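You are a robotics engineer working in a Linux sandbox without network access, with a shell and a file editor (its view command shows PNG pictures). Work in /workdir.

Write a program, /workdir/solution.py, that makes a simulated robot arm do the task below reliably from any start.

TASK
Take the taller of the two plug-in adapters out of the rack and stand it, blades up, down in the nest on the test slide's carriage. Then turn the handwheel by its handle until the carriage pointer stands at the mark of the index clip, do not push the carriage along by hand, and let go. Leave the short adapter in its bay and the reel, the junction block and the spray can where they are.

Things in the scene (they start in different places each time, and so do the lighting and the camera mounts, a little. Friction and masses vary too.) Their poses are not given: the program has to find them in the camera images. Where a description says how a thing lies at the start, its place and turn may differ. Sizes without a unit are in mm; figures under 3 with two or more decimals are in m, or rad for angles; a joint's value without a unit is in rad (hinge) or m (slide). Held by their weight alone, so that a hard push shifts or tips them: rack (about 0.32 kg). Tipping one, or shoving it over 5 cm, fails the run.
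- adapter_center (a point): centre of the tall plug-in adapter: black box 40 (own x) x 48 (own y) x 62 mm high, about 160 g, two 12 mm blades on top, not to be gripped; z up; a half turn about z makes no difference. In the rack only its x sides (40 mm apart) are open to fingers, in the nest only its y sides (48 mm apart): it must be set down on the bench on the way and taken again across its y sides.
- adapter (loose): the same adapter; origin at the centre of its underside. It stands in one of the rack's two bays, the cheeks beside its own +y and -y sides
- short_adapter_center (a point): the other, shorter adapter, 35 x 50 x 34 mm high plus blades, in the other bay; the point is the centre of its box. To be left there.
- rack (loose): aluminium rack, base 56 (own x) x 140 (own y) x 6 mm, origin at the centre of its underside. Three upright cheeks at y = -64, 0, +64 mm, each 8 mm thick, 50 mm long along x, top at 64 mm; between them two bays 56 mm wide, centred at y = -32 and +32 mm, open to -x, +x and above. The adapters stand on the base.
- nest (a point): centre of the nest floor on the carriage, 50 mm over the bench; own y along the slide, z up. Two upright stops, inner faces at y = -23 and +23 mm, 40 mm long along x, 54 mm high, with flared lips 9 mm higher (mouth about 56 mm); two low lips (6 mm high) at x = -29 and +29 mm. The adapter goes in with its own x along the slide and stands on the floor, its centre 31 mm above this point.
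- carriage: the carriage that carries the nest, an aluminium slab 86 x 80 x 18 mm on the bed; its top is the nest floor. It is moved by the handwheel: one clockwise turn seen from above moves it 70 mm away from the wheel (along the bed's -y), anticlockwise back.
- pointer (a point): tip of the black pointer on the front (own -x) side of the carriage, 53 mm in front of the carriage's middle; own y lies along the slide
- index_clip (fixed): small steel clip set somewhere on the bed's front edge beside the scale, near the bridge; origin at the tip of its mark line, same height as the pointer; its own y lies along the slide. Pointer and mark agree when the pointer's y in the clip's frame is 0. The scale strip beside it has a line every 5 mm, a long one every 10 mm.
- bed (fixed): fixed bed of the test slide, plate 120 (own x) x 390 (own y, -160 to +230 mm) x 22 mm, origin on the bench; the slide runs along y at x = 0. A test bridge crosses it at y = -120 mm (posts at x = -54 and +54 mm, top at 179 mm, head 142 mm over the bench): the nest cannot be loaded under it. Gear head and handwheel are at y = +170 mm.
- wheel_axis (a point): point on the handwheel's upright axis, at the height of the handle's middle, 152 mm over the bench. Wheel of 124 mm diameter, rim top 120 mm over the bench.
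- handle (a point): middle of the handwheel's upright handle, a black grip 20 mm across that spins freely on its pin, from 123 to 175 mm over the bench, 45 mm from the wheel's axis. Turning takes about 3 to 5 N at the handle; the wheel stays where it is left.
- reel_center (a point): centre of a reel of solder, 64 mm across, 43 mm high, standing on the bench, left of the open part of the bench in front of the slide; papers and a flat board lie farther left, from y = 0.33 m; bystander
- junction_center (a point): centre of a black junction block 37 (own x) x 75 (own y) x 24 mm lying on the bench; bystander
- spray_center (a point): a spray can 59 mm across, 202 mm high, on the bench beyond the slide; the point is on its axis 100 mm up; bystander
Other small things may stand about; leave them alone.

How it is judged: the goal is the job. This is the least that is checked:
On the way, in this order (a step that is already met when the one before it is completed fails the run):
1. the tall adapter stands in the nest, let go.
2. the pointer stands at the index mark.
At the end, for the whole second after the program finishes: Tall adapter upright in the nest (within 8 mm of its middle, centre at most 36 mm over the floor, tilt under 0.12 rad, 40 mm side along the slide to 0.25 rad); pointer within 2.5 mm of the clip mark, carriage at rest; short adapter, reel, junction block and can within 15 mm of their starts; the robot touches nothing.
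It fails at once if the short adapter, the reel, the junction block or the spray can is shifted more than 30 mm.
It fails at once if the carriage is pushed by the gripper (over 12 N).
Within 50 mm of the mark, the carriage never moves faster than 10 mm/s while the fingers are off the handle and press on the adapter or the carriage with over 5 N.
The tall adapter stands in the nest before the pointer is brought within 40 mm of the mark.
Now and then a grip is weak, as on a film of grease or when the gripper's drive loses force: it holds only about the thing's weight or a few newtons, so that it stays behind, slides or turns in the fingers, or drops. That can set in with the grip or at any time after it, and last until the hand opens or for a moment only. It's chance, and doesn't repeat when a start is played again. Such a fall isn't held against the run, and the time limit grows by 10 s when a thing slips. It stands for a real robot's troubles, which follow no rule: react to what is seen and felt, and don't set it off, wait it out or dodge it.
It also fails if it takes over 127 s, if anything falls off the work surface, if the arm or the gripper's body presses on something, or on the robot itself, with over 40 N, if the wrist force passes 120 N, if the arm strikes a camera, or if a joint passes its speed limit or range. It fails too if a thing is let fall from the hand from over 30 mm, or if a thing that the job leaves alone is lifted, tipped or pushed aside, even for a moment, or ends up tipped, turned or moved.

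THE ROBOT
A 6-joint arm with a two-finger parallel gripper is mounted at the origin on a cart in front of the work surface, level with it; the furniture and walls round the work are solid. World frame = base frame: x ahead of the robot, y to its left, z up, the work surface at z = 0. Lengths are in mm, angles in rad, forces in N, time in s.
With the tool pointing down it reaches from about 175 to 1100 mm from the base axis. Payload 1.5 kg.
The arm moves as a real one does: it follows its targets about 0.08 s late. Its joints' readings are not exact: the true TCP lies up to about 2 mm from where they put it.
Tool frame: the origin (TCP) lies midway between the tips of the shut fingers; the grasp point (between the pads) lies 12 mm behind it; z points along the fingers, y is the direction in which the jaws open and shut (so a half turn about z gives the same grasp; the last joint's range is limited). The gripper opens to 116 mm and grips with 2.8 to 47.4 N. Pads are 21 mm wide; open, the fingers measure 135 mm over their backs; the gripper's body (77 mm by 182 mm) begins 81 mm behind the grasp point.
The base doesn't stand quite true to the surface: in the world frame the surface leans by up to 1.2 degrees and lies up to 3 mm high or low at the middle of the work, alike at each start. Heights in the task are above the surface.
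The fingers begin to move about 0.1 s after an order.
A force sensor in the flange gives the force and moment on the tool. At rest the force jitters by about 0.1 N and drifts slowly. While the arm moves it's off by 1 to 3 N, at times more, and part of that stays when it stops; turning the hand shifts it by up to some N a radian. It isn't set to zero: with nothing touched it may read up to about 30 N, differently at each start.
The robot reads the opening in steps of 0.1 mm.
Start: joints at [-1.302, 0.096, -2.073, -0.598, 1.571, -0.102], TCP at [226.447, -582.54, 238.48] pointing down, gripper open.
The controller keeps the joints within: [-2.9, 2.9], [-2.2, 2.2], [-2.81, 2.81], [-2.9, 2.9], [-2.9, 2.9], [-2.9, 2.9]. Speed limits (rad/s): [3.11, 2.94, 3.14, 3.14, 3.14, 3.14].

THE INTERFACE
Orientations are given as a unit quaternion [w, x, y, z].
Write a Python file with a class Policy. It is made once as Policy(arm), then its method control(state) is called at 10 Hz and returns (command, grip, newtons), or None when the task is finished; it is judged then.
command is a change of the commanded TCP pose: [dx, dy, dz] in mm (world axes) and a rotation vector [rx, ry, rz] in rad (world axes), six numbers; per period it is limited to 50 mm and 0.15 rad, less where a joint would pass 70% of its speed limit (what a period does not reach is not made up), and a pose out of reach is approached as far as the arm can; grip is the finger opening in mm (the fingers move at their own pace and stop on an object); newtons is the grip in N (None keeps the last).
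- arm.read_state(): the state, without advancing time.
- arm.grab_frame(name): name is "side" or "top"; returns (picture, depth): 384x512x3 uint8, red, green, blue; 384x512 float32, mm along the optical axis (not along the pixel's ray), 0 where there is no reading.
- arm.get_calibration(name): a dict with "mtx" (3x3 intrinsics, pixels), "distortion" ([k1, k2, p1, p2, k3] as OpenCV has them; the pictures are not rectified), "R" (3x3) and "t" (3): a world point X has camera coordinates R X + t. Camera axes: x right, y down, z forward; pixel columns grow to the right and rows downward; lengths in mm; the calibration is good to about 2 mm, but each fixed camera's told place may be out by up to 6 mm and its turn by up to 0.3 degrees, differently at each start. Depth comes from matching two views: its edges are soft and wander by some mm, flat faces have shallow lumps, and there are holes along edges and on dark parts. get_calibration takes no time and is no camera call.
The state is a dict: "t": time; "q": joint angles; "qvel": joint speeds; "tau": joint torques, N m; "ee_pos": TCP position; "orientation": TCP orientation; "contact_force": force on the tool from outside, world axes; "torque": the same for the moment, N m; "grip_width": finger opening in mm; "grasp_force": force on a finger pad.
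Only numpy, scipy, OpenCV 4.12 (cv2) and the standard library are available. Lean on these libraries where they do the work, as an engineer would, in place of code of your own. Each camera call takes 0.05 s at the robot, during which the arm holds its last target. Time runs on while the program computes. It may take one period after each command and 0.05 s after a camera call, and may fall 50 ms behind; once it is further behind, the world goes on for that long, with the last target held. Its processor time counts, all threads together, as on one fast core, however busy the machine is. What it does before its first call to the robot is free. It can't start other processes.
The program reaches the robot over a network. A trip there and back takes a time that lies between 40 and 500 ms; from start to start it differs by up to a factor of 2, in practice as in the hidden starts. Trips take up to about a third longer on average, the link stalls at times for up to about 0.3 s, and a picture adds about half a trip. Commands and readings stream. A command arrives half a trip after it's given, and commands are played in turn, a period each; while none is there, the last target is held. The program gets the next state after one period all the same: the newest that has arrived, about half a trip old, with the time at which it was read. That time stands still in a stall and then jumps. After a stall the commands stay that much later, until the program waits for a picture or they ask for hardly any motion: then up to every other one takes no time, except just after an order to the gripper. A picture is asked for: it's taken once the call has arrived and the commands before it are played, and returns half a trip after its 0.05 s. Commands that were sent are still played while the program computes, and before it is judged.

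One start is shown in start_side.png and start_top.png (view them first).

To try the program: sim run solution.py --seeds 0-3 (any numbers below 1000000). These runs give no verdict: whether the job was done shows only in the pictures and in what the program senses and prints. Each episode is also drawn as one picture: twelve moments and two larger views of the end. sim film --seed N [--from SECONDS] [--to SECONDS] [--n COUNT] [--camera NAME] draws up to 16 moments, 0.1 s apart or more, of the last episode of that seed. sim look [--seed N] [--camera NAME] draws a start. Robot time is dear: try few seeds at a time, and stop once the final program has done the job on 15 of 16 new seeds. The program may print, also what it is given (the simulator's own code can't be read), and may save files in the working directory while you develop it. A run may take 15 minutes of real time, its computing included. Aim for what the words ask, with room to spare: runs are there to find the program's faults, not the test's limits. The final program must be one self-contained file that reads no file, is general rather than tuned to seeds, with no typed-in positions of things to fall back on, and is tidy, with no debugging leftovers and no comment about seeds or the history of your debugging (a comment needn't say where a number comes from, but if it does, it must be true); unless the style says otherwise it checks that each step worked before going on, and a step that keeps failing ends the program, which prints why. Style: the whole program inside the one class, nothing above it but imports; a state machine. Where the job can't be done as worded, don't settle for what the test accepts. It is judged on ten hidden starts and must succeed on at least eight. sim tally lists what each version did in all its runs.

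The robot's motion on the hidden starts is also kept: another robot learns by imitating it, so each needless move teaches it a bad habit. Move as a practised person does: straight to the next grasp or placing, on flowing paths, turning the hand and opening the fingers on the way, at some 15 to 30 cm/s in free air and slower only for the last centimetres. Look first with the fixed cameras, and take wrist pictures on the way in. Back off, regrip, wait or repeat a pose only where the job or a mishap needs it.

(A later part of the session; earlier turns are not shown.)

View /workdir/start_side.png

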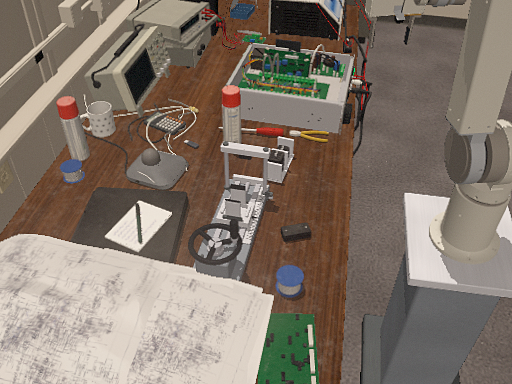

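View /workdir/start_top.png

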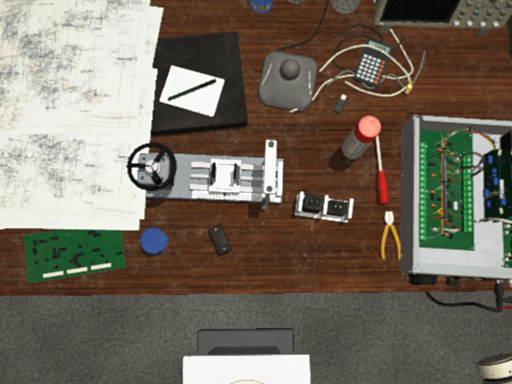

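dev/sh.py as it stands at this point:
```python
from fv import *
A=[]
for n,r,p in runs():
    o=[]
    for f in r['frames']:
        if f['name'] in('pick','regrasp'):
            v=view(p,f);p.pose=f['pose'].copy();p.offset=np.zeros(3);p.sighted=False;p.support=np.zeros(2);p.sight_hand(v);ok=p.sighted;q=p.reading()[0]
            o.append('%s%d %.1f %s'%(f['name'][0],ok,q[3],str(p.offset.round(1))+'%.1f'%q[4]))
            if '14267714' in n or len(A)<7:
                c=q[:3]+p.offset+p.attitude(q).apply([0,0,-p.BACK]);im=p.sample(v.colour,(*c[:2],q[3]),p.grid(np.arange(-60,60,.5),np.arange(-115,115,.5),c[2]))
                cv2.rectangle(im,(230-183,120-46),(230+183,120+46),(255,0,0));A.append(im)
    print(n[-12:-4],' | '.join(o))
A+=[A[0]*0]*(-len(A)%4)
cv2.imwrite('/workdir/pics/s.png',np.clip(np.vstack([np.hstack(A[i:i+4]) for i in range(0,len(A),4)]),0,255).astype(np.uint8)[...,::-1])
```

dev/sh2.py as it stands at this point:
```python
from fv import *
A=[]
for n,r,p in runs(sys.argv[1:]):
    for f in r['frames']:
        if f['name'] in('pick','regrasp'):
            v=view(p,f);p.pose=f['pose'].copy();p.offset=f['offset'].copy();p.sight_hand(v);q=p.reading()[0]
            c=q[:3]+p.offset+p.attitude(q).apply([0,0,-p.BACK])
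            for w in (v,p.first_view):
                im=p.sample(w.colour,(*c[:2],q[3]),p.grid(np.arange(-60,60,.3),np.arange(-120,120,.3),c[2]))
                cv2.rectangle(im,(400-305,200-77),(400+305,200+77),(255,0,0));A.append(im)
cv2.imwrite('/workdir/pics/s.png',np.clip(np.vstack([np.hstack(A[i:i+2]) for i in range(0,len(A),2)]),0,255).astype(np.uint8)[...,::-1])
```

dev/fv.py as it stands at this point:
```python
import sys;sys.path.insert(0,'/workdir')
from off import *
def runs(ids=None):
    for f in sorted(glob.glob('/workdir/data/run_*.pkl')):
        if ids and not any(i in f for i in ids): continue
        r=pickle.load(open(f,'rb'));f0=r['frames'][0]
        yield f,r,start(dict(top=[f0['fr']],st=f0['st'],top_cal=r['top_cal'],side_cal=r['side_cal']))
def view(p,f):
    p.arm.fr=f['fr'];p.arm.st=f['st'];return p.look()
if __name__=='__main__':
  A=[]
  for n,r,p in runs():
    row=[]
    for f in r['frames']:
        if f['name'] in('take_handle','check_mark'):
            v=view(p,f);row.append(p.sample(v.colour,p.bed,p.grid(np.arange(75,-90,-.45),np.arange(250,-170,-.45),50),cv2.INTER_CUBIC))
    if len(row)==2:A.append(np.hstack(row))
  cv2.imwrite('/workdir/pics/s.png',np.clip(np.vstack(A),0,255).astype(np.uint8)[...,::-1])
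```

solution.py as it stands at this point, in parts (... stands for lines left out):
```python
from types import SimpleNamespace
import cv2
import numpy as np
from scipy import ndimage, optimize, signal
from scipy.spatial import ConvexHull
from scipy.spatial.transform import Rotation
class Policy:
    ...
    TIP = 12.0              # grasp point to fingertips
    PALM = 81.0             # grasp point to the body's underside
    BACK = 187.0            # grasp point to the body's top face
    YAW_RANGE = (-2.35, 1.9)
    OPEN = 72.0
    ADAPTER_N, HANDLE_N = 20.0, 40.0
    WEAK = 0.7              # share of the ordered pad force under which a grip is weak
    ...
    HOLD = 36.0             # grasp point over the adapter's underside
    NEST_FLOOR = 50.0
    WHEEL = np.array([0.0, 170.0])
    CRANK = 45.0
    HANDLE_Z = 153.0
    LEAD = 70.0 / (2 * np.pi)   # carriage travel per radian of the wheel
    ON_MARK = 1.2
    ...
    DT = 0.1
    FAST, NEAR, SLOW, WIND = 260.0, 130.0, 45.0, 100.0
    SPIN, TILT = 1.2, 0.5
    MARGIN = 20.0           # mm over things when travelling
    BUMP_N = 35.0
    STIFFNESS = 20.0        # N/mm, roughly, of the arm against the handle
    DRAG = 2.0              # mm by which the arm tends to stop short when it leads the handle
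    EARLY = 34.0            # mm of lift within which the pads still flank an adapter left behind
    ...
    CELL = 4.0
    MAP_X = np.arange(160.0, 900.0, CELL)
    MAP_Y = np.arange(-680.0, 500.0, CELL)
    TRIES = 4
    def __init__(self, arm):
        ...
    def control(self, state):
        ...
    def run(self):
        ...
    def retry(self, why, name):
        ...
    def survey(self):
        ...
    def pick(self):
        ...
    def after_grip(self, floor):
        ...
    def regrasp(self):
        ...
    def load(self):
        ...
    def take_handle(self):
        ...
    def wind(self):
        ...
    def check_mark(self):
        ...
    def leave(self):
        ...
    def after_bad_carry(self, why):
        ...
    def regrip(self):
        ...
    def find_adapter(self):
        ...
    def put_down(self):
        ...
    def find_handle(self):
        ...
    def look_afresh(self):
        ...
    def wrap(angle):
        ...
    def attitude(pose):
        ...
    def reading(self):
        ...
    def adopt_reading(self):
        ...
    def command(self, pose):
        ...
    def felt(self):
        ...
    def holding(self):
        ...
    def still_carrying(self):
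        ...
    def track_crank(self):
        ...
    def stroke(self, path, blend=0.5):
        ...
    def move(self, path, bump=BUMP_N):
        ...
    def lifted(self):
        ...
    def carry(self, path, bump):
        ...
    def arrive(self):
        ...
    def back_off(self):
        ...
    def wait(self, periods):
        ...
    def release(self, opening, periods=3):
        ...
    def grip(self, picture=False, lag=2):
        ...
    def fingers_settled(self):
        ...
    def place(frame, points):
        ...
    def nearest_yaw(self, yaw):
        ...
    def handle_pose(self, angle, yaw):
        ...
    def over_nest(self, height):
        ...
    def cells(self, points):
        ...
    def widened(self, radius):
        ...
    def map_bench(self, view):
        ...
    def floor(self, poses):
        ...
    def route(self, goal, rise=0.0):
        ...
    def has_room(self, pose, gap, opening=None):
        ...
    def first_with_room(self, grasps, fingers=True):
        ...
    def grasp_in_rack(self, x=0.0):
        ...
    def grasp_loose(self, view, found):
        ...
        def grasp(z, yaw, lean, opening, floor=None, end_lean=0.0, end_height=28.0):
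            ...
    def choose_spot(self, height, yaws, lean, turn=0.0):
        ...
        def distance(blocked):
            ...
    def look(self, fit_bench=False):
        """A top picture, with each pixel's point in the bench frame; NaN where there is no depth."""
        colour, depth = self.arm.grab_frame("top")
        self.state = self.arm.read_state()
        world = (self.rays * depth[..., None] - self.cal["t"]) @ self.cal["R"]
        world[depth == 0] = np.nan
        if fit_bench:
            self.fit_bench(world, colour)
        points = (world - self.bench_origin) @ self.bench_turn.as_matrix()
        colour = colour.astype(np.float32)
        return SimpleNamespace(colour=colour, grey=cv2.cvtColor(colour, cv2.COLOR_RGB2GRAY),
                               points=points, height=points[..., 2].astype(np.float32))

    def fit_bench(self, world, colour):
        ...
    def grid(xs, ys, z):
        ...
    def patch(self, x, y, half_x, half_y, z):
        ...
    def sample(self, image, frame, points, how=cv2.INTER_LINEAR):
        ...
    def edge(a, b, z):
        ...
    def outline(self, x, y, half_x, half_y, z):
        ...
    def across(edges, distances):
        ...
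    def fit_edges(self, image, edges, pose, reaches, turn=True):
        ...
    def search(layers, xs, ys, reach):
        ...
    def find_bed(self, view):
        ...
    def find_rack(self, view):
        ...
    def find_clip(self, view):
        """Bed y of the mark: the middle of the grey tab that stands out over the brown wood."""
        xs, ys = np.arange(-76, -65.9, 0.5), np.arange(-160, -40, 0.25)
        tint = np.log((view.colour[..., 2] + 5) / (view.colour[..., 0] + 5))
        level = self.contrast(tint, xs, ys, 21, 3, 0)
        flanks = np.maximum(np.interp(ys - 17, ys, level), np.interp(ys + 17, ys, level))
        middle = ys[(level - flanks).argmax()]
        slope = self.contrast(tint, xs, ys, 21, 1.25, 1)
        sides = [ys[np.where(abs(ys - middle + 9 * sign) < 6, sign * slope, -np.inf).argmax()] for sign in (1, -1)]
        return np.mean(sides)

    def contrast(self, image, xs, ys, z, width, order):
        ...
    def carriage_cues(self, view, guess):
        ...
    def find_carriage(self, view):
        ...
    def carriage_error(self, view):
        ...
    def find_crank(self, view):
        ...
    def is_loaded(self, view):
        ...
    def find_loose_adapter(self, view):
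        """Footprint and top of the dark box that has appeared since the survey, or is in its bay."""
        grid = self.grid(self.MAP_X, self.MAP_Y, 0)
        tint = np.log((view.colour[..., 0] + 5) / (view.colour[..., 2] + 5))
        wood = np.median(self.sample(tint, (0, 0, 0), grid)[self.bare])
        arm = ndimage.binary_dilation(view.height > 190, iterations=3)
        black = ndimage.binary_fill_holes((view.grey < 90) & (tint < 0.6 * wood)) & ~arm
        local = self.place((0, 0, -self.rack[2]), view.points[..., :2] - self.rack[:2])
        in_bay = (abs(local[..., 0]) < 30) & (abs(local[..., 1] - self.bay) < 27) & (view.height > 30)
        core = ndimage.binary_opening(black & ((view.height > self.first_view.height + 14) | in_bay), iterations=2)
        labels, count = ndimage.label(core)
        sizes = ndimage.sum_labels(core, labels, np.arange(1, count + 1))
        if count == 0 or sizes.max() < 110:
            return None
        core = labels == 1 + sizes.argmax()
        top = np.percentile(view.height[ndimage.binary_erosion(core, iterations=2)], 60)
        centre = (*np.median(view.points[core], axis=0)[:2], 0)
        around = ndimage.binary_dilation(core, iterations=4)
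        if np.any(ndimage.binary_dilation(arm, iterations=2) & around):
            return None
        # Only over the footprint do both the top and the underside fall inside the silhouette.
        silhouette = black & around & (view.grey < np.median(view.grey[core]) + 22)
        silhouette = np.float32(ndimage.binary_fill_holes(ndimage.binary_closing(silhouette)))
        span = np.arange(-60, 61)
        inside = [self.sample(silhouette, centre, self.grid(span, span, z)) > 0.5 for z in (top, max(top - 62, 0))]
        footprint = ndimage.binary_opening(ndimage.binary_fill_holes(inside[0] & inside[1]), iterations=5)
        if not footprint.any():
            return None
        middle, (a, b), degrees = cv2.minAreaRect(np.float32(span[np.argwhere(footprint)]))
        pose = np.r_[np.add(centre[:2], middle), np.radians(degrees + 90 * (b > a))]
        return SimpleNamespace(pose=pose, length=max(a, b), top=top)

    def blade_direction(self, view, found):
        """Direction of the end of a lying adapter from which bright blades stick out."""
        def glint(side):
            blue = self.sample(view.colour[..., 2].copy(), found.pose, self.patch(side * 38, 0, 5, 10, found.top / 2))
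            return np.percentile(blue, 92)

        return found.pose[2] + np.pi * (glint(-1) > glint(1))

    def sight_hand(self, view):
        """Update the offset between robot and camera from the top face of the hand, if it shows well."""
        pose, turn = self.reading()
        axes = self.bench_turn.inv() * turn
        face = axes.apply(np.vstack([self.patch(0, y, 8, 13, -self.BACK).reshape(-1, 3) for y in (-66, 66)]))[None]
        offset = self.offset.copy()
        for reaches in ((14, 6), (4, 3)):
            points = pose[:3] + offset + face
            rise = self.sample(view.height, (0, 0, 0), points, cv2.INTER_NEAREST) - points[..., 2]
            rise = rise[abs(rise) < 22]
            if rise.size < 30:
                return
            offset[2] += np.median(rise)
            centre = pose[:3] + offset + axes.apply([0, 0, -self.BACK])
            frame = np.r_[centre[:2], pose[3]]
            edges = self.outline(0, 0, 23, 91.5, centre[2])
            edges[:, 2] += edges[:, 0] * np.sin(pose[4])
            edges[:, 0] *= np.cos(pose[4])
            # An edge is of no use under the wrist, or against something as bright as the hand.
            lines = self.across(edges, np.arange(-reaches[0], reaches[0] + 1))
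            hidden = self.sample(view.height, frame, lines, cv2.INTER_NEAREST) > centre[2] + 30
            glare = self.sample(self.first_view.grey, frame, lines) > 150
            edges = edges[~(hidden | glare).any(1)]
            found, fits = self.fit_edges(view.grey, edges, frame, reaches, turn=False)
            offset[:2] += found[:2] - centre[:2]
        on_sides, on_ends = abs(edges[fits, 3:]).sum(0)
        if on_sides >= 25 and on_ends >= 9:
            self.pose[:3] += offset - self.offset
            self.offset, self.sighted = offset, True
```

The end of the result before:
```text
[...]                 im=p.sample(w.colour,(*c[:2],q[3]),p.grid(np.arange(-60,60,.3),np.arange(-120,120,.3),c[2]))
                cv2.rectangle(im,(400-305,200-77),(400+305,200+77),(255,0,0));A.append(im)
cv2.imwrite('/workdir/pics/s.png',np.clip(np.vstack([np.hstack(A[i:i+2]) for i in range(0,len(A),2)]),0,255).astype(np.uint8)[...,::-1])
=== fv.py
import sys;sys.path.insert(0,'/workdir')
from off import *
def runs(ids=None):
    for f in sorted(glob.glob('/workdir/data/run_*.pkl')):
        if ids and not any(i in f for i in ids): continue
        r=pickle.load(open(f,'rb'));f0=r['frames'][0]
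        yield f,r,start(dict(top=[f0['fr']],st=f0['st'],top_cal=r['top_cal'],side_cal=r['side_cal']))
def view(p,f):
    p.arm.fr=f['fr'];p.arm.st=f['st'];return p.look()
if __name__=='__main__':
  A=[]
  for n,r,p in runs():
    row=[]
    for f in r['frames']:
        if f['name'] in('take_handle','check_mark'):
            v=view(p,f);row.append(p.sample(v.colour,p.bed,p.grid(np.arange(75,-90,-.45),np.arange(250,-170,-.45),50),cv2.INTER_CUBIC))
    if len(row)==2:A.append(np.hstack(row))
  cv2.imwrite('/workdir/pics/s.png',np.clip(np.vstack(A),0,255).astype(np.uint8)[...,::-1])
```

```bash
cd /workdir/dev && cat rec.txt; sed -n 1,30p lib.py; python3 sh.py; python3 sh2.py 15305676 14785854 14751235
```

View /workdir/pics/s.png

```text

import pickle, time, os
Base=Policy
class Rec:
    def __init__(s,a,o): s.a=a;s.o=o
    def get_calibration(s,n): return s.a.get_calibration(n)
    def read_state(s): return s.a.read_state()
    def grab_frame(s,n):
        f=s.a.grab_frame(n);s.o.frames.append(dict(cam=n,fr=f,st=s.a.read_state(),name=s.o.cur,pose=getattr(s.o,'pose',np.zeros(5)).copy(),offset=s.o.offset.copy()));return f
class Policy(Base):
    def __init__(s,arm):
        s.frames=[];s.log=[];s.cur='';Base.__init__(s,Rec(arm,s));s.id='%d'%(time.time()*1000%1e8+os.getpid())
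        def wrap(n,f):
            def g():
                s.cur=n;print('%.1f>%s'%(s.state['t'],n),end=' ');return (yield from f())
            return g
        s.states={n:wrap(n,f) for n,f in s.states.items()}
    def sight_hand(s,v):
        r=Base.sight_hand(s,v);print('[off',s.sighted,s.offset.round(1),']',end=' ');return r
    def control(s,st):
        r=Base.control(s,st)
        s.log.append((s.cur,st,s.sent[0].copy(),s.pose.copy(),s.opening))
        if r is None or len(s.log)%50==0:
            pickle.dump(dict(log=s.log,frames=s.frames,top_cal=s.cal,side_cal=s.arm.get_calibration('side'),mark=s.mark,bed=s.bed),open('/workdir/data/run_%s.pkl'%s.id,'wb'))
        if len(s.log)==1: print('id',s.id,end=' ')
        return r
import numpy as np,pickle,glob,cv2
from scipy import ndimage as ndi, optimize as opt
np.set_printoptions(precision=2,suppress=True,linewidth=200)
def cloud(c,dp):
    v,u=np.mgrid[:384,:512]
    r=cv2.undistortPoints(np.stack([u,v],-1).reshape(-1,1,2).astype(np.float32),c['mtx'],c['distortion']).reshape(384,512,2)
    P=np.dstack([r*dp[...,None],dp]); return (P-c['t'])@c['R']
class V:
    def __init__(s,c,fr,B=None):
        s.c=c;s.im,dp=fr;W=cloud(c,dp);im=s.im
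        if B is None:
            m=(dp>0)&(W[...,0]>300)&(W[...,0]<800)&(abs(W[...,1])<330)&(abs(W[...,2])<25)&(im[...,0]>1.3*im[...,2].astype(float))
            P=W[m];k=np.ones(len(P),bool)
            for i in range(5):
                A=np.c_[P[:,0],P[:,1],np.ones(len(P))];co=np.linalg.lstsq(A[k],P[k,2],rcond=None)[0];r=P[:,2]-A@co;k=abs(r)<2.5*r[k].std()
            n=np.array([-co[0],-co[1],1]);n/=np.linalg.norm(n);x=np.cross([0,1,0],n);x/=np.linalg.norm(x)
            B=(np.c_[x,np.cross(n,x),n],np.array([0,0,co[2]]))
        s.B=B;s.W=W
        s.P=(W-B[1])@B[0]; s.h=np.where(dp>0,s.P[...,2],np.nan).astype(np.float32)
        s.g=cv2.cvtColor(im,cv2.COLOR_RGB2GRAY).astype(np.float32)
    def px(s,P):
        c=s.c;X=(P@s.B[0].T+s.B[1])@c['R'].T+c['t'];x=X[...,:2]/X[...,2:]
        x=x*(1+c['distortion'][0]*(x**2).sum(-1,keepdims=True))
        return (x*c['mtx'][0,0]+c['mtx'][:2,2]).astype(np.float32)
    def ortho(s,img,pose,xs,ys,z,it=cv2.INTER_LINEAR):
        X,Y=np.meshgrid(xs,ys,indexing='ij');c,sn=np.cos(pose[2]),np.sin(pose[2])
        return cv2.remap(img,s.px(np.dstack([pose[0]+c*X-sn*Y,pose[1]+sn*X+c*Y,np.full(X.shape,z)])),None,it)
    def samp(s,img,P):
        return cv2.remap(img,s.px(P).reshape(1,-1,2),None,cv2.INTER_LINEAR)[0]
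def load():
13712046 p1 -1.8 [ 3.5 -0.2  5.6]0.0 | r0 -1.7 [0. 0. 0.]0.0
13825916 p1 -1.5 [4.9 0.7 7. ]0.0 | r1 -1.6 [5.3 0.6 5.4]0.0
13825933 p1 -1.9 [-4.3 -0.1 -7.6]0.0 | r0 -1.6 [0. 0. 0.]0.0
13825934 p1 -1.7 [ 0.6 -4.1  0.9]0.0 | r0 -1.4 [0. 0. 0.]0.0
13825936 p1 -1.7 [-2.6  5.6 -2.5]0.0 | r1 -1.3 [-2.5  6.2 -2.9]0.0
14181144 p1 -1.1 [-2.6 -2.8 -0.1]-0.0 | r1 -1.4 [-0.2 -2.7 -0.5]0.0
14181160 p1 -1.8 [4.7 3.9 6.3]0.0 | r1 -1.6 [4.7 4.9 7. ]0.0
14227475 p1 -1.6 [ 0.8 -3.4  7.3]0.0 | p1 -1.6 [ 0.5 -2.7  3.1]0.0 | r1 -1.4 [ 1.1 -2.7  6.2]0.0 | p1 -1.4 [ 1.1 -3.5  6.7]0.0
14267714 p1 -1.5 [-4.7  8.3 -0.3]0.0 | p0 -0.9 [0. 0. 0.]-0.8 | p1 0.8 [-1.2  4.   4.9]0.0
14317891 p1 -1.4 [-2.6 -1.1 -0.8]-0.5
14499809 p1 -1.4 [6.6 1.5 2. ]0.4 | r1 0.1 [7.2 1.5 2.7]0.4
14499810 p1 -1.6 [-2.8 -4.8 -8.6]0.0 | r1 0.3 [ -1.4  -3.8 -11.9]0.0
14499820 p1 -1.6 [-0.2  0.4 -0.4]0.0 | r1 -0.0 [ 2.4  0.8 -1.8]0.0
14499838 p1 -1.1 [-0.2 10.7  5.6]0.0 | r1 0.0 [2.7 9.6 7.4]0.0
14526649 p1 -1.7 [-1.9 -6.5 -2.9]0.0 | r1 0.2 [-1.3 -5.6 -4.1]0.0
14527997 p1 -1.5 [-4.2  0.9  6. ]0.0 | r1 0.3 [-0.5  0.2  9.9]0.0
14528552 p1 -1.3 [-2.6 -3.9 -1.6]-0.5
14530661 p1 -1.1 [ 8.1 -0.9 -3. ]-0.5 | r0 0.1 [0. 0. 0.]-0.5
14751235 p1 -1.4 [-2.8 -1.4 -2. ]-0.5 | r0 0.1 [0. 0. 0.]-0.5
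14785854 p1 -1.1 [ 5.6  0.5 -6.8]0.7 | r1 0.1 [ 6.4  1.6 -1.6]0.7
14785904 p1 -1.3 [-2.5 -4.  -2.2]-0.5 | r1 0.1 [-2.6 -2.2 -1. ]-0.5
14875501 p1 -1.5 [-4.7  8.3 -0.3]0.0
14937449 p1 -1.7 [3.1 0.2 5.6]0.0
14950777 p1 -1.5 [5.  0.5 5.9]0.0
14978023 p1 -1.5 [4.8 0.7 7. ]0.0
15018115 p1 -1.5 [4.9 0.7 6.4]0.0
15305676 p1 -1.7 [-0.1 -5.4  2.5]0.0 | r1 0.2 [-8.6 -7.6 -0.7]0.0
```

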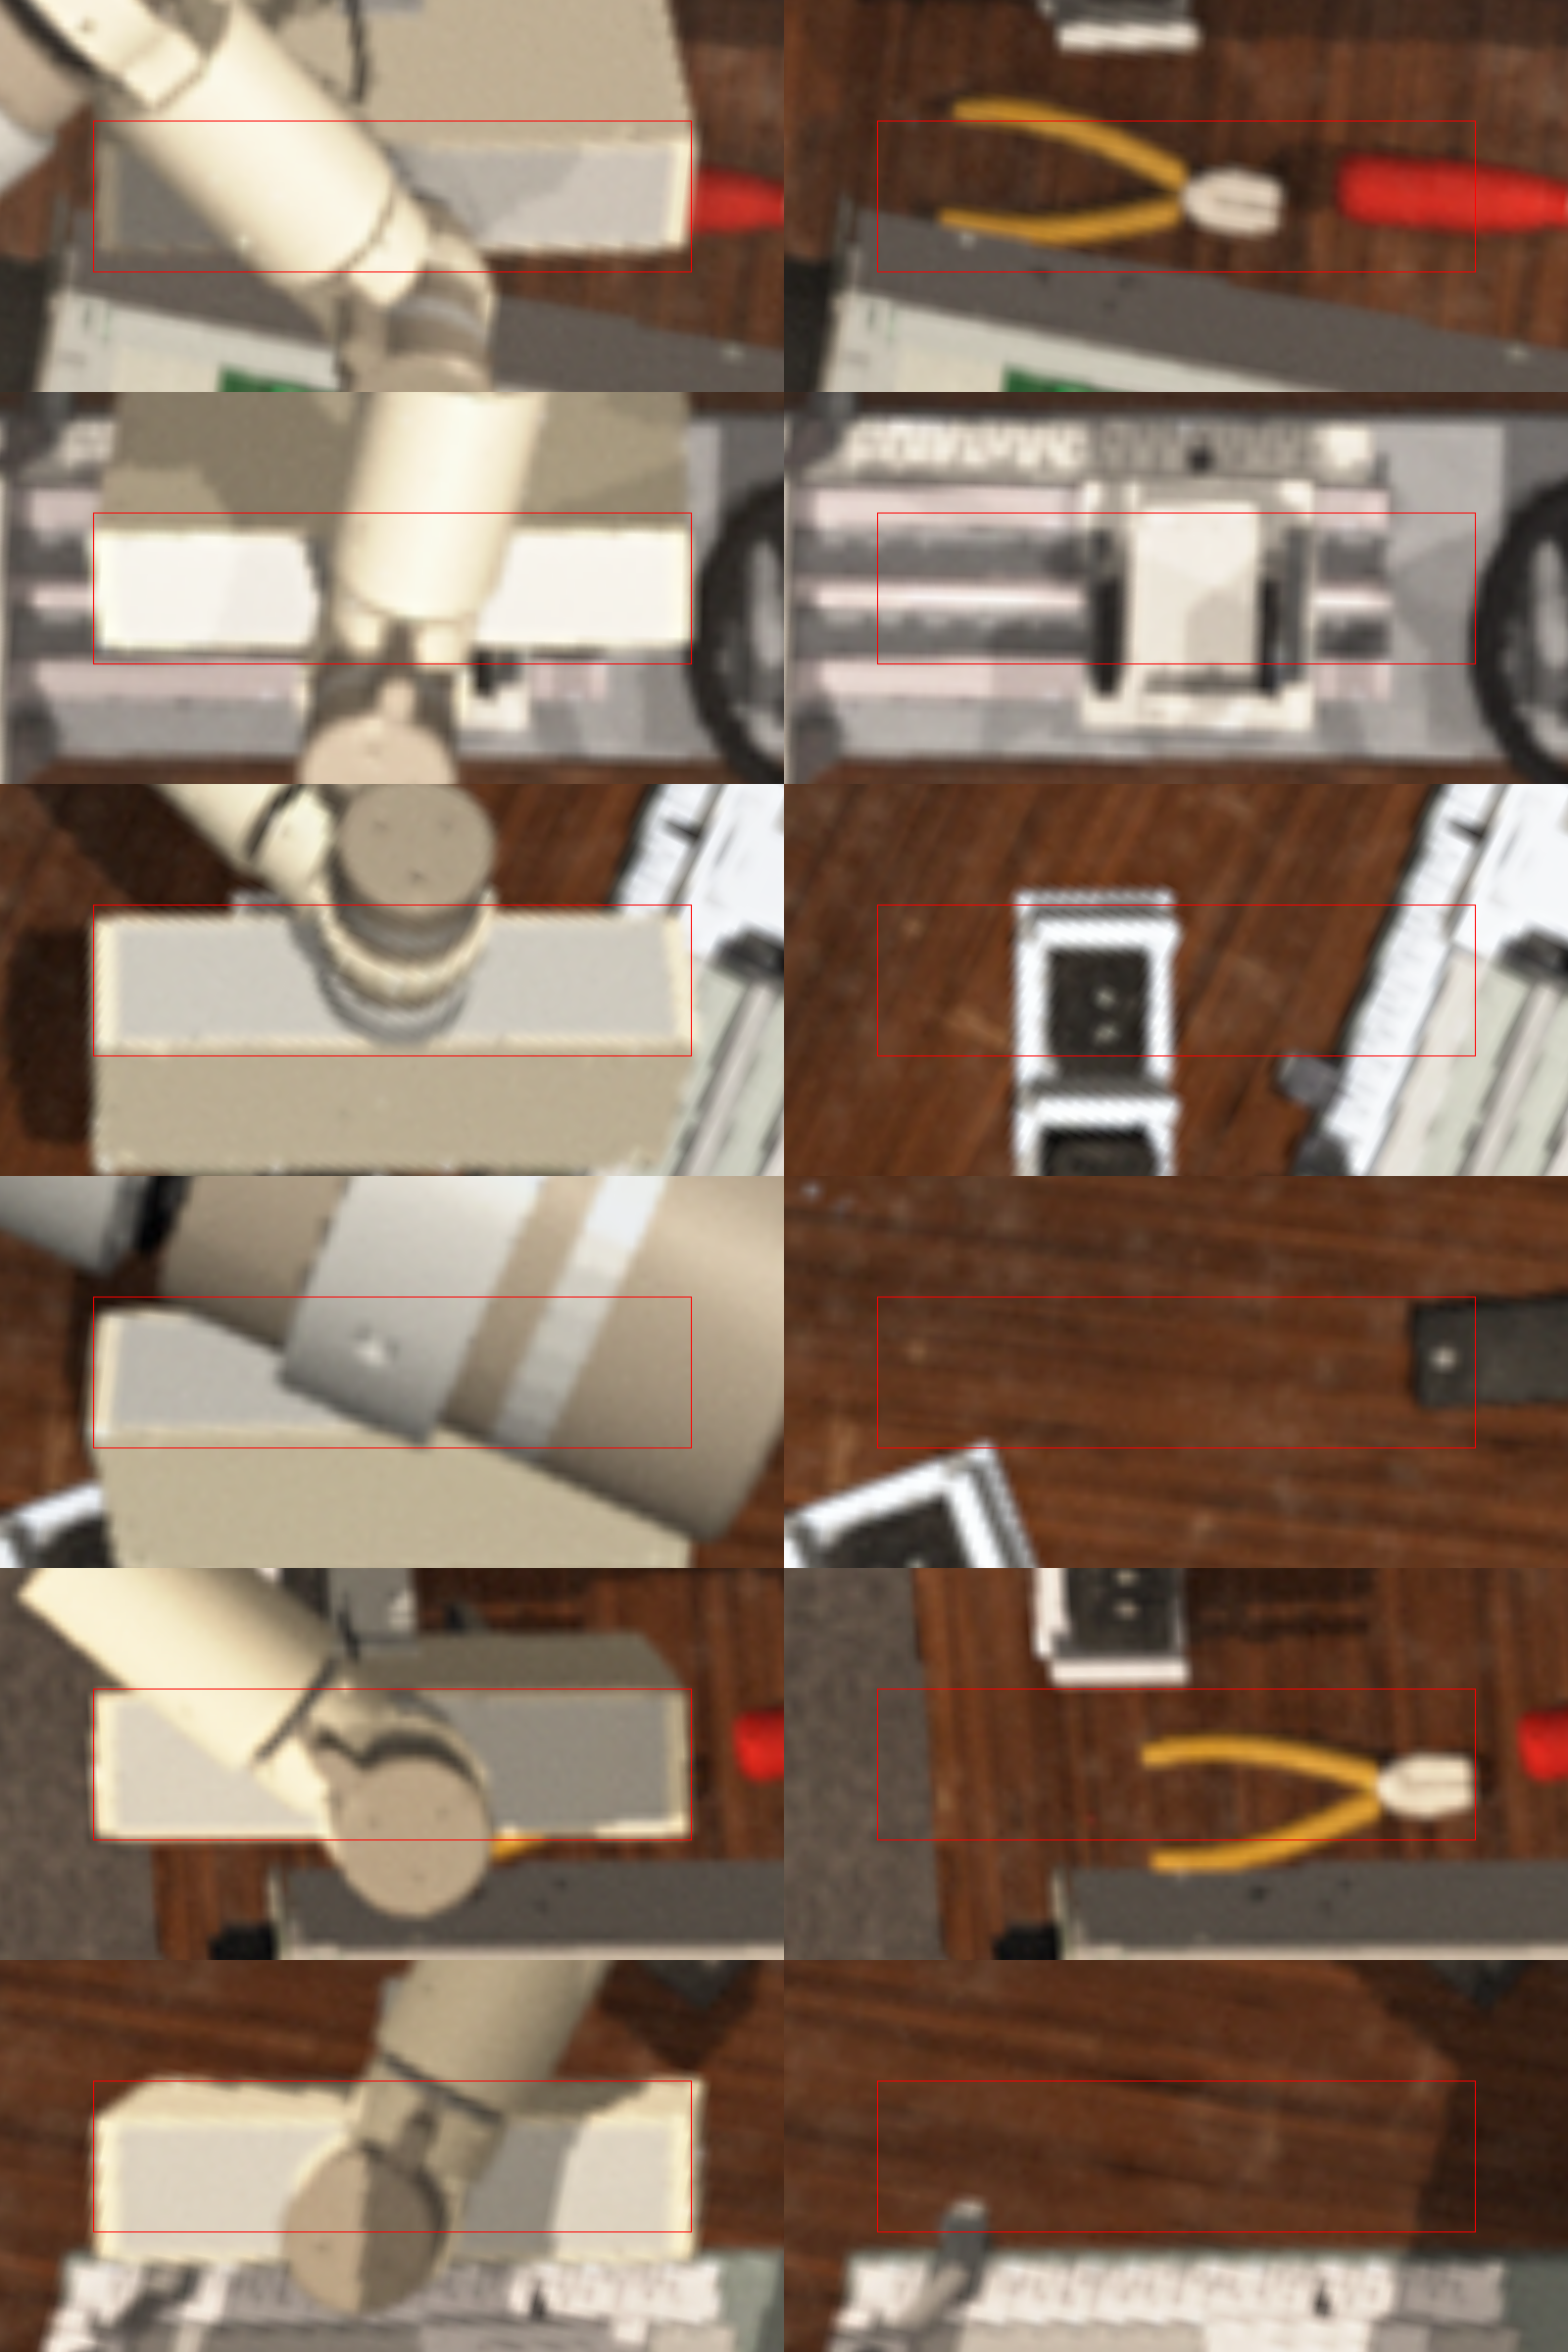

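```bash
cd /workdir/dev && cat > sh3.py <<'E'
from fv import *
A=[];S=[]
for n,r,p in runs():
    off=np.zeros(3)
    for f in r['frames']:
        if f['name'] in('pick','regrasp'):
            v=view(p,f);p.pose=f['pose'].copy();p.offset=off.copy();p.sight_hand(v);off=p.offset.copy();q=p.reading()[0]
            T=np.log((v.colour[...,2]+5)/(v.colour[...,0]+5))
            G=p.grid(np.arange(-55,55,.6),np.arange(-112,112,.6),-p.BACK);P=q[:3]+p.offset+p.attitude(q).apply(G.reshape(-1,3)).reshape(G.shape)
            im=p.sample(T,(0,0,0),P,cv2.INTER_CUBIC);im=np.dstack([np.clip((im-np.median(im[70:110,50:80])+.25)*700,0,255)]*3).astype(np.uint8)
            cv2.rectangle(im,(187-152,92-38),(187+152,92+38),(0,0,255));cv2.putText(im,n[-12:-4]+f['name'][0],(3,14),0,.5,(0,255,0));A.append(im)
A=A[-36:]
A+=[A[0]*0]*(-len(A)%4)
cv2.imwrite('/workdir/pics/s.png',np.vstack([np.hstack(A[i:i+4]) for i in range(0,len(A),4)]))
E
python3 sh3.py
```

View /workdir/pics/s.png

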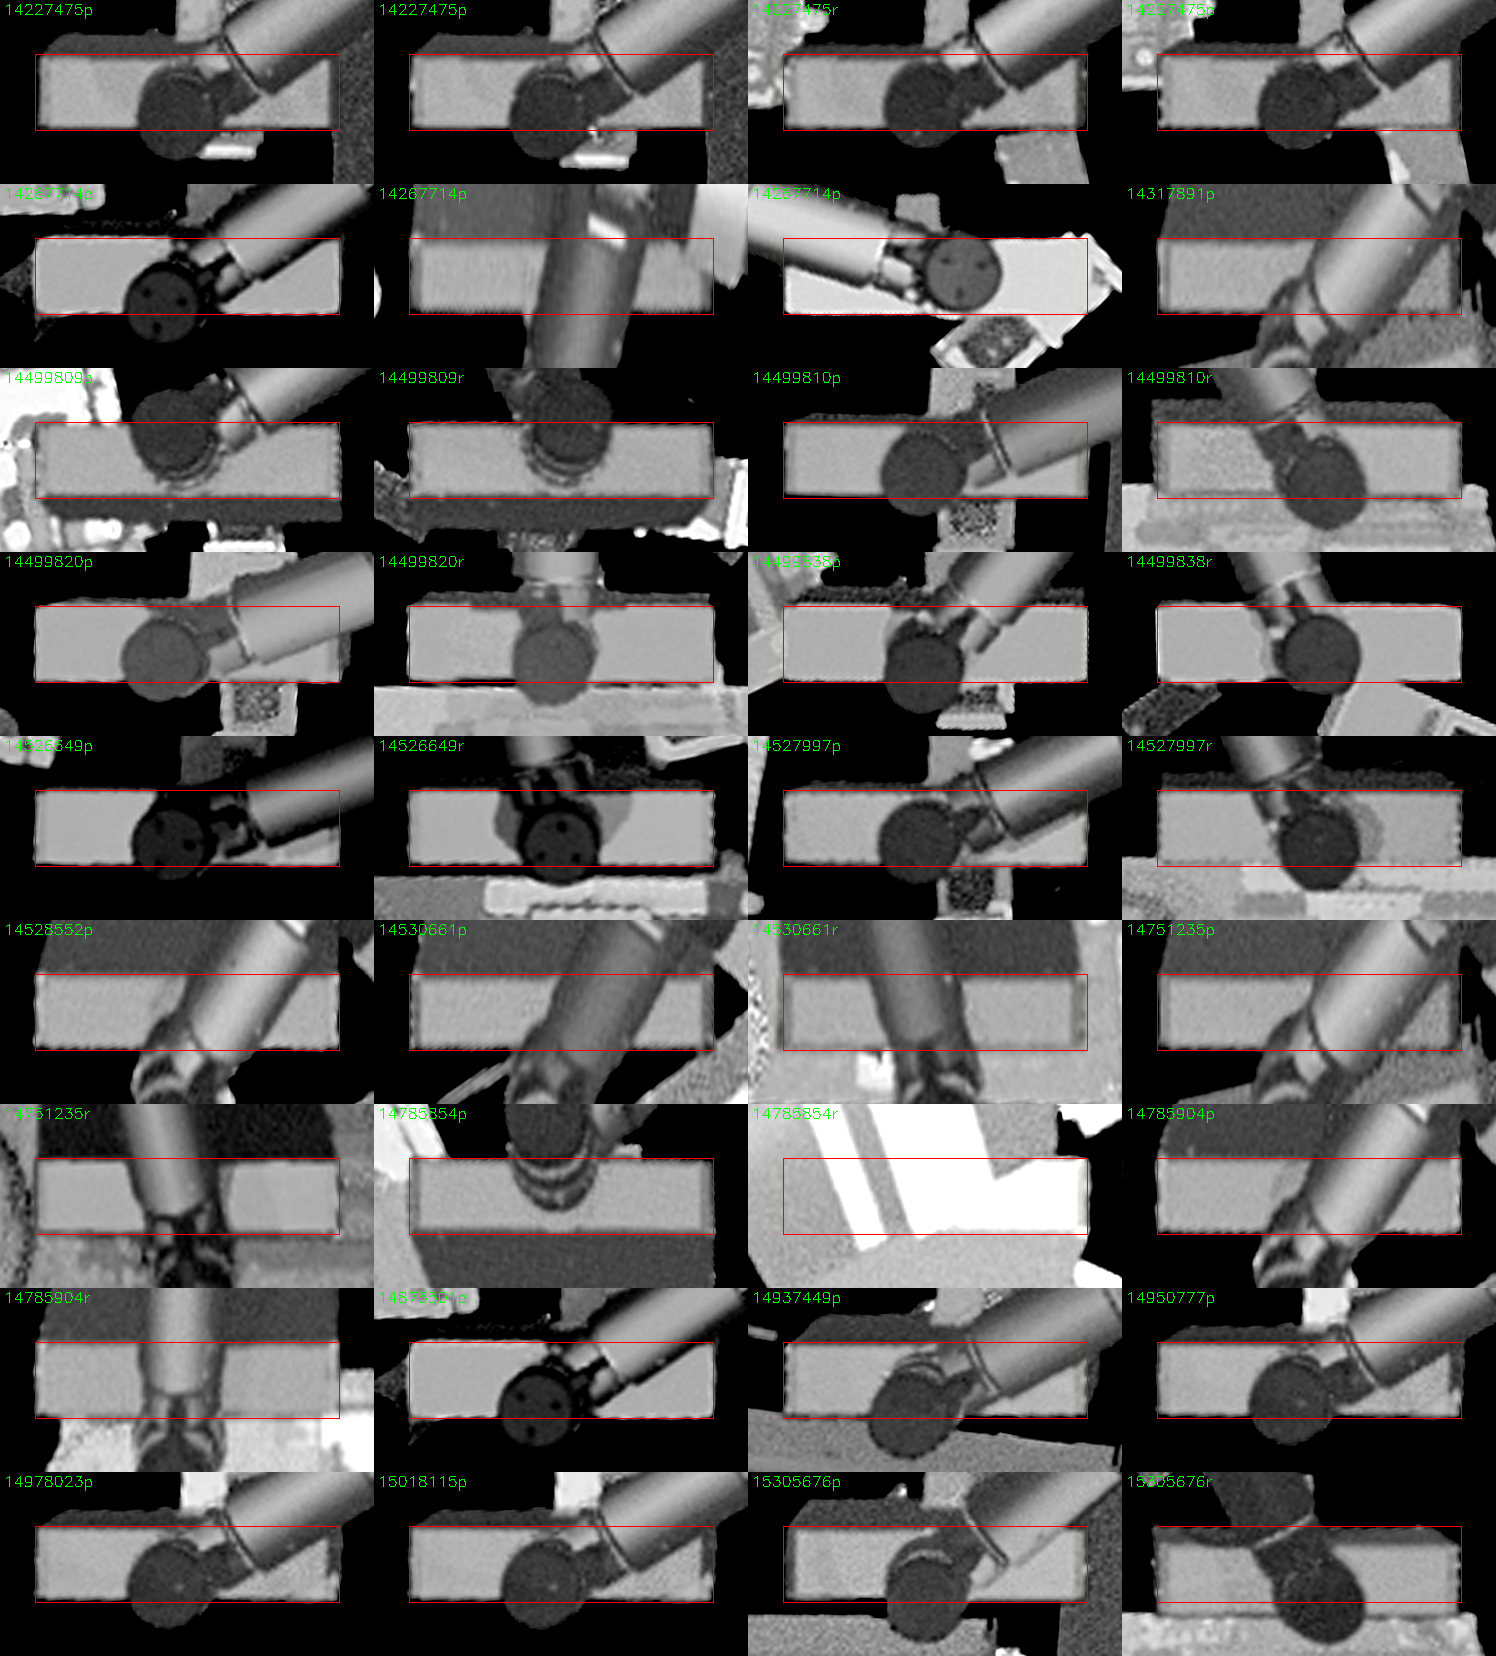

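```bash
cd /workdir && cp solution.py dev/v17.py && python3 - <<'E'
s=open('solution.py').read()
old=s[s.index('    def sight_hand(self, view):'):]
new='''    def sight_hand(self, view):
        """Update the offset between robot and camera from the top face of the hand, if it shows well."""
        pose, turn = self.reading()
        axes = self.bench_turn.inv() * turn
        face = axes.apply(np.vstack([self.patch(0, y, 8, 13, -self.BACK).reshape(-1, 3) for y in (-66, 66)]))[None]
        offset = self.offset.copy()
        for reaches, grey_share in (((14, 6), 0.0), ((4, 3), 0.5)):
            points = pose[:3] + offset + face
            rise = self.sample(view.height, (0, 0, 0), points, cv2.INTER_NEAREST) - points[..., 2]
            on_face = abs(rise) < 22
            if on_face.sum() < 30:
                return
            offset[2] += np.median(rise[on_face])
            # In light or shade, the face is bluer than the hand's sides and the bench.
            tint = view.tint - np.median(self.sample(view.tint, (0, 0, 0), points)[on_face])
            image = 500 * np.clip(tint, -0.15, 0) + grey_share * view.grey
            centre = pose[:3] + offset + axes.apply([0, 0, -self.BACK])
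            frame = np.r_[centre[:2], pose[3]]
            edges = self.outline(0, 0, 23, 90, centre[2])
            edges[:, 2] += edges[:, 0] * np.sin(pose[4])
            edges[:, 0] *= np.cos(pose[4])
            # An edge is of no use under the wrist.
            lines = self.across(edges, np.arange(-reaches[0], reaches[0] + 1))
            edges = edges[~(self.sample(view.height, frame, lines, cv2.INTER_NEAREST) > centre[2] + 30).any(1)]
            found, fits = self.fit_edges(image, edges, frame, reaches, turn=False)
            offset[:2] += found[:2] - centre[:2]
        on_sides, on_ends = abs(edges[fits, 3:]).sum(0)
        self.support=(on_sides,on_ends)
        if on_sides >= 25 and on_ends >= 9:
            self.pose[:3] += offset - self.offset
            self.offset, self.sighted = offset, True
'''
s=s.replace(old,new)
s=s.replace('''cv2.COLOR_RGB2GRAY),
''','''cv2.COLOR_RGB2GRAY),
                               tint=np.log((colour[..., 2] + 5) / (colour[..., 0] + 5)),
''')
s=s.replace('''        tint = np.log((view.colour[..., 2] + 5) / (view.colour[..., 0] + 5))
        level = self.contrast(tint,''','''        level = self.contrast(view.tint,''').replace("slope = self.contrast(tint,","slope = self.contrast(view.tint,")
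s=s.replace('''        tint = np.log((view.colour[..., 0] + 5) / (view.colour[..., 2] + 5))
        wood = np.median(self.sample(tint,''','''        wood = np.median(self.sample(view.tint,''').replace("(tint < 0.6 * wood)","(view.tint > 0.6 * wood)")
open('solution.py','w').write(s)
E
cd dev; cat > sh4.py <<'E'
from fv import *
import v17
for n,r,p in runs():
    o=[]
    for f in r['frames']:
        if f['name'] in('pick','regrasp'):
            v=view(p,f);p.pose=f['pose'].copy();R=[]
            for fn in (v17.Policy.sight_hand,Policy.sight_hand):
                p.offset=np.zeros(3);p.sighted=False;p.support=(0,0);fn(p,v);R.append(p.offset.copy() if p.sighted else np.full(3,np.nan))
            # sensitivity to the starting guess
            sp=[];sup=p.support
            for d in ((7,0,0),(-7,0,0),(0,7,0),(0,-7,0),(6,-6,5)):
                p.offset=np.nan_to_num(R[1])+d;p.sighted=False;p.sight_hand(v);sp.append(np.linalg.norm((p.offset-R[1])[:2]) if p.sighted else -1)
            o.append('%s %s d%s (%d,%d) s%.1f/%d'%(f['name'][0],R[1].round(1),(R[1]-R[0])[:2].round(1),*sup,max(sp),sp.count(-1)))
    print(n[-12:-4],' | '.join(o))
E
python3 sh4.py
```

```text
13712046 p [3.9 1.6 5.6] d[0.3 1.8] (37,26) s0.3/0 | r [-1.  -0.2  2.2] d[nan nan] (32,10) s0.1/0
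13825916 p [4.4 2.2 7. ] d[-0.5  1.5] (41,29) s0.2/0 | r [ 5.2 -0.4  4.8] d[-0.1 -1. ] (45,18) s0.1/0
13825933 p [-3.3  0.1 -7.2] d[1.  0.2] (61,15) s0.0/0 | r [nan nan nan] d[nan nan] (43,3) s-1.0/5
13825934 p [ 0.8 -3.6  0.9] d[0.2 0.5] (36,22) s0.5/0 | r [ 1.7 -3.3 -2. ] d[nan nan] (40,9) s12.1/0
13825936 p [-2.4  7.2 -2.4] d[0.2 1.7] (41,26) s3.2/0 | r [-3.1  8.2 -2.7] d[-0.7  2. ] (35,25) s0.1/0
14181144 p [-3.1 -2.8 -0.1] d[-0.5 -0. ] (69,25) s0.0/0 | r [ 0.4 -2.6 -0.5] d[0.6 0.1] (62,16) s0.1/0
14181160 p [4.7 4.5 6.3] d[0.1 0.6] (61,25) s0.0/0 | r [4.5 5.8 7.3] d[-0.1  0.9] (53,26) s0.1/0
14227475 p [ 0.3 -1.8  7.4] d[-0.5  1.5] (41,30) s0.1/0 | p [-0.  -0.8  3.4] d[-0.6  2. ] (41,29) s0.0/0 | r [6.1 0.4 6.3] d[5.  3.1] (38,17) s0.1/0 | p [ 5.9 -0.1  6.6] d[4.8 3.4] (27,18) s0.1/0
14267714 p [-5.9  8.5 -0.2] d[-1.2  0.3] (69,17) s0.1/0 | p [nan nan nan] d[nan nan] (0,0) s-1.0/3 | p [-2.5  5.3  5.1] d[-1.3  1.3] (58,12) s0.1/0
14317891 p [-2.5  0.1 -1. ] d[0.1 1.2] (31,26) s2.1/0
14499809 p [5.9 2.5 1.3] d[-0.7  1. ] (63,27) s0.1/0 | r [6.4 1.9 2.5] d[-0.9  0.3] (58,30) s0.1/0
14499810 p [-2.6 -4.1 -9.1] d[0.2 0.7] (43,22) s0.1/0 | r [ -0.5  -3.2 -11.9] d[0.9 0.6] (39,21) s0.1/0
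14499820 p [ 0.8  1.  -0.5] d[1.  0.6] (64,15) s0.1/0 | r [ 2.   2.4 -1.6] d[-0.4  1.6] (71,15) s0.1/0
14499838 p [-1.3 10.7  5.6] d[-1.1  0.1] (70,24) s0.0/0 | r [2.  9.  7.4] d[-0.6 -0.5] (73,15) s0.0/0
14526649 p [-1.4 -6.  -2.9] d[0.4 0.6] (61,17) s0.1/0 | r [-1.5 -5.4 -4.1] d[-0.2  0.2] (63,24) s0.1/0
14527997 p [-4.4  1.4  5.9] d[-0.2  0.5] (50,26) s0.1/0 | r [0.4 0.5 9.9] d[0.9 0.3] (48,29) s0.0/0
14528552 p [-2.8 -3.4 -0.9] d[-0.3  0.5] (66,28) s0.1/0
14530661 p [ 2.6 -2.7 -3.7] d[-5.5 -1.7] (40,13) s11.4/0 | r [ 3.   7.8 -1.1] d[nan nan] (36,22) s5.2/0
14751235 p [-3.  -0.2 -1.8] d[-0.2  1.2] (37,29) s0.4/0 | r [-3.1 -1.8 -1.3] d[nan nan] (43,30) s0.1/0
14785854 p [ 0.4 -1.3 -8.1] d[-5.2 -1.8] (58,15) s4.7/0 | r [nan nan nan] d[nan nan] (19,2) s-1.0/5
14785904 p [-2.8 -3.2 -1.3] d[-0.3  0.7] (60,30) s0.1/0 | r [-2.1 -2.  -0.9] d[0.5 0.2] (55,28) s0.1/0
14875501 p [-5.7  8.6 -0.2] d[-1.1  0.3] (68,17) s0.0/0
14937449 p [3.4 2.  5.8] d[0.3 1.8] (39,27) s3.1/0
14950777 p [4.6 2.3 5.9] d[-0.5  1.8] (39,28) s0.1/0
14978023 p [4.4 2.3 6.9] d[-0.5  1.6] (42,29) s0.1/0
15018115 p [4.4 2.3 6.8] d[-0.5  1.7] (40,29) s0.1/0
15305676 p [-6.1 -3.8  2.3] d[-6.   1.6] (31,17) s0.0/0 | r [-2.3 -6.6 -0.2] d[6.3 1. ] (38,28) s0.1/0
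```

```bash
cd /workdir && python3 - <<'E'
s=open('solution.py').read()
old=s[s.index('    def sight_hand(self, view):'):]
new='''    def sight_hand(self, view):
        """Update the offset between robot and camera from the top face of the hand, if it shows well."""
        pose, turn = self.reading()
        axes = self.bench_turn.inv() * turn
        face = axes.apply(np.vstack([self.patch(0, y, 8, 13, -self.BACK).reshape(-1, 3) for y in (-66, 66)]))[None]
        offset = self.offset.copy()
        for reaches, grey_share in (((14, 6), 0), ((4, 3), 1)):
            points = pose[:3] + offset + face
            rise = self.sample(view.height, (0, 0, 0), points, cv2.INTER_NEAREST) - points[..., 2]
            on_face = abs(rise) < 22
            if on_face.sum() < 30:
                return
            offset[2] += np.median(rise[on_face])
            centre = pose[:3] + offset + axes.apply([0, 0, -self.BACK])
            frame = np.r_[centre[:2], pose[3]]
            edges = self.outline(0, 0, 23, 91.5, centre[2])
            edges[:, 2] += edges[:, 0] * np.sin(pose[4])
            edges[:, 0] *= np.cos(pose[4])
            # An edge is of no use under the wrist, or against something as bright as the hand.
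            lines = self.across(edges, np.arange(-reaches[0], reaches[0] + 1))
            hidden = self.sample(view.height, frame, lines, cv2.INTER_NEAREST) > centre[2] + 30
            glare = self.sample(self.first_view.grey, frame, lines) > 150
            edges = edges[~(hidden | glare).any(1)]
            # The hand's long sides may be lit as brightly as its top, but they are never as blue.
            tint = view.tint - np.median(self.sample(view.tint, (0, 0, 0), points)[on_face])
            image = 300 * np.clip(tint, -0.15, 0) + grey_share * view.grey
            ends = abs(edges[:, 4]) > 0.5
            frame, on_sides = self.fit_edges(image, edges[~ends], frame, reaches, turn=False)
            frame, on_ends = self.fit_edges(view.grey, edges[ends], frame, reaches, turn=False)
            offset[:2] += frame[:2] - centre[:2]
        self.support=(on_sides.sum(),on_ends.sum())
        if on_sides.sum() >= 25 and on_ends.sum() >= 9:
            self.pose[:3] += offset - self.offset
            self.offset, self.sighted = offset, True
'''
s=s.replace(old,new)
open('solution.py','w').write(s)
E
cd dev; python3 sh4.py
```

```text
13712046 p [ 3.5 -0.4  5.5] d[ 0.  -0.2] (52,27) s0.1/0 | r [nan nan nan] d[nan nan] (30,5) s-1.0/5
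13825916 p [4.9 0.9 7.1] d[-0.   0.2] (63,30) s0.1/0 | r [5.2 0.3 5.1] d[-0.1 -0.3] (37,9) s0.4/0
13825933 p [-4.3  0.2 -7.1] d[0.  0.3] (67,21) s0.0/0 | r [nan nan nan] d[nan nan] (17,1) s-1.0/5
13825934 p [ 0.6 -4.   1. ] d[0. 0.] (60,22) s0.1/0 | r [nan nan nan] d[nan nan] (31,6) s-1.0/5
13825936 p [-2.6  5.6 -2.3] d[-0.   0.1] (66,26) s0.0/0 | r [-2.5  6.4 -2.8] d[-0.1  0.3] (38,21) s0.0/0
14181144 p [-2.6 -2.7 -0.1] d[-0.1  0.1] (78,18) s0.0/0 | r [-0.2 -2.7 -0.5] d[-0. -0.] (66,27) s0.0/0
14181160 p [4.7 4.1 6.3] d[0.  0.2] (70,27) s0.1/0 | r [4.7 5.2 7.3] d[-0.   0.3] (70,17) s0.1/0
14227475 p [ 0.7 -3.3  7.5] d[-0.1  0.1] (55,26) s0.1/0 | p [ 0.5 -2.2  3.2] d[-0.   0.5] (46,29) s0.1/0 | r [ 0.9 -2.2  6.4] d[-0.2  0.5] (30,21) s0.4/0 | p [ 1.  -2.8  7.2] d[-0.1  0.6] (27,22) s0.1/0
14267714 p [-4.8  8.5 -0.2] d[-0.   0.2] (69,30) s0.0/0 | p [nan nan nan] d[nan nan] (0,0) s-1.0/3 | p [-1.3  4.   5. ] d[-0.1 -0. ] (52,12) s0.1/0
14317891 p [-2.7 -0.9 -0.1] d[-0.1  0.2] (57,27) s0.5/0
14499809 p [6.5 2.  1.5] d[-0.1  0.5] (52,22) s0.1/0 | r [6.9 1.6 3.1] d[-0.3  0. ] (87,29) s0.1/0
14499810 p [-2.7 -4.7 -9.1] d[0.1 0.1] (63,25) s0.1/0 | r [ -1.   -3.7 -11.9] d[0.4 0.1] (44,26) s0.0/0
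14499820 p [-0.2  0.7 -0.1] d[-0.   0.3] (61,24) s0.0/0 | r [ 2.2  0.8 -1.8] d[-0.2 -0. ] (90,30) s0.1/0
14499838 p [-0.3 10.9  5.6] d[-0.1  0.2] (75,16) s0.1/0 | r [2.3 9.6 7.2] d[-0.4 -0. ] (75,30) s0.0/0
14526649 p [-1.9 -6.4 -2.9] d[0.  0.1] (65,22) s0.0/0 | r [-1.4 -5.6 -4.2] d[-0.1 -0. ] (88,30) s0.0/0
14527997 p [-4.2  0.9  5.9] d[0.  0.1] (60,27) s0.1/0 | r [-0.2  0.3 10. ] d[0.3 0.1] (42,28) s0.0/0
14528552 p [-2.5 -3.7 -1.5] d[0.  0.2] (61,27) s0.2/0
14530661 p [ 8.1 -1.  -3.6] d[ 0. -0.] (63,15) s0.3/0 | r [nan nan nan] d[nan nan] (2,1) s-1.0/5
14751235 p [-2.9 -1.  -1.1] d[-0.1  0.4] (58,27) s0.4/0 | r [-3.3 -1.4 -0.1] d[nan nan] (40,13) s0.1/0
14785854 p [ 5.6  0.5 -8. ] d[ 0.1 -0. ] (62,15) s0.1/0 | r [ 5.8  1.4 -3.1] d[-0.6 -0.2] (25,15) s0.1/3
14785904 p [-2.5 -3.8 -2.1] d[-0.   0.2] (62,27) s0.2/0 | r [-2.3 -2.2 -1.8] d[0.3 0.1] (58,21) s0.2/0
14875501 p [-4.7  8.5 -0.3] d[-0.   0.2] (69,30) s0.0/0
14937449 p [3.2 0.  5.5] d[ 0.1 -0.2] (46,28) s0.1/0
14950777 p [5.  0.7 5.9] d[-0.   0.1] (62,29) s0.0/0
14978023 p [4.8 0.9 7.1] d[-0.1  0.2] (62,30) s0.0/0
15018115 p [4.9 0.8 6.8] d[-0.1  0.2] (63,29) s0.1/0
15305676 p [-0.1 -5.3  2.6] d[0.  0.1] (59,25) s0.1/0 | r [ 2.  -5.9 -0.4] d[10.6  1.7] (37,28) s0.0/0
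```

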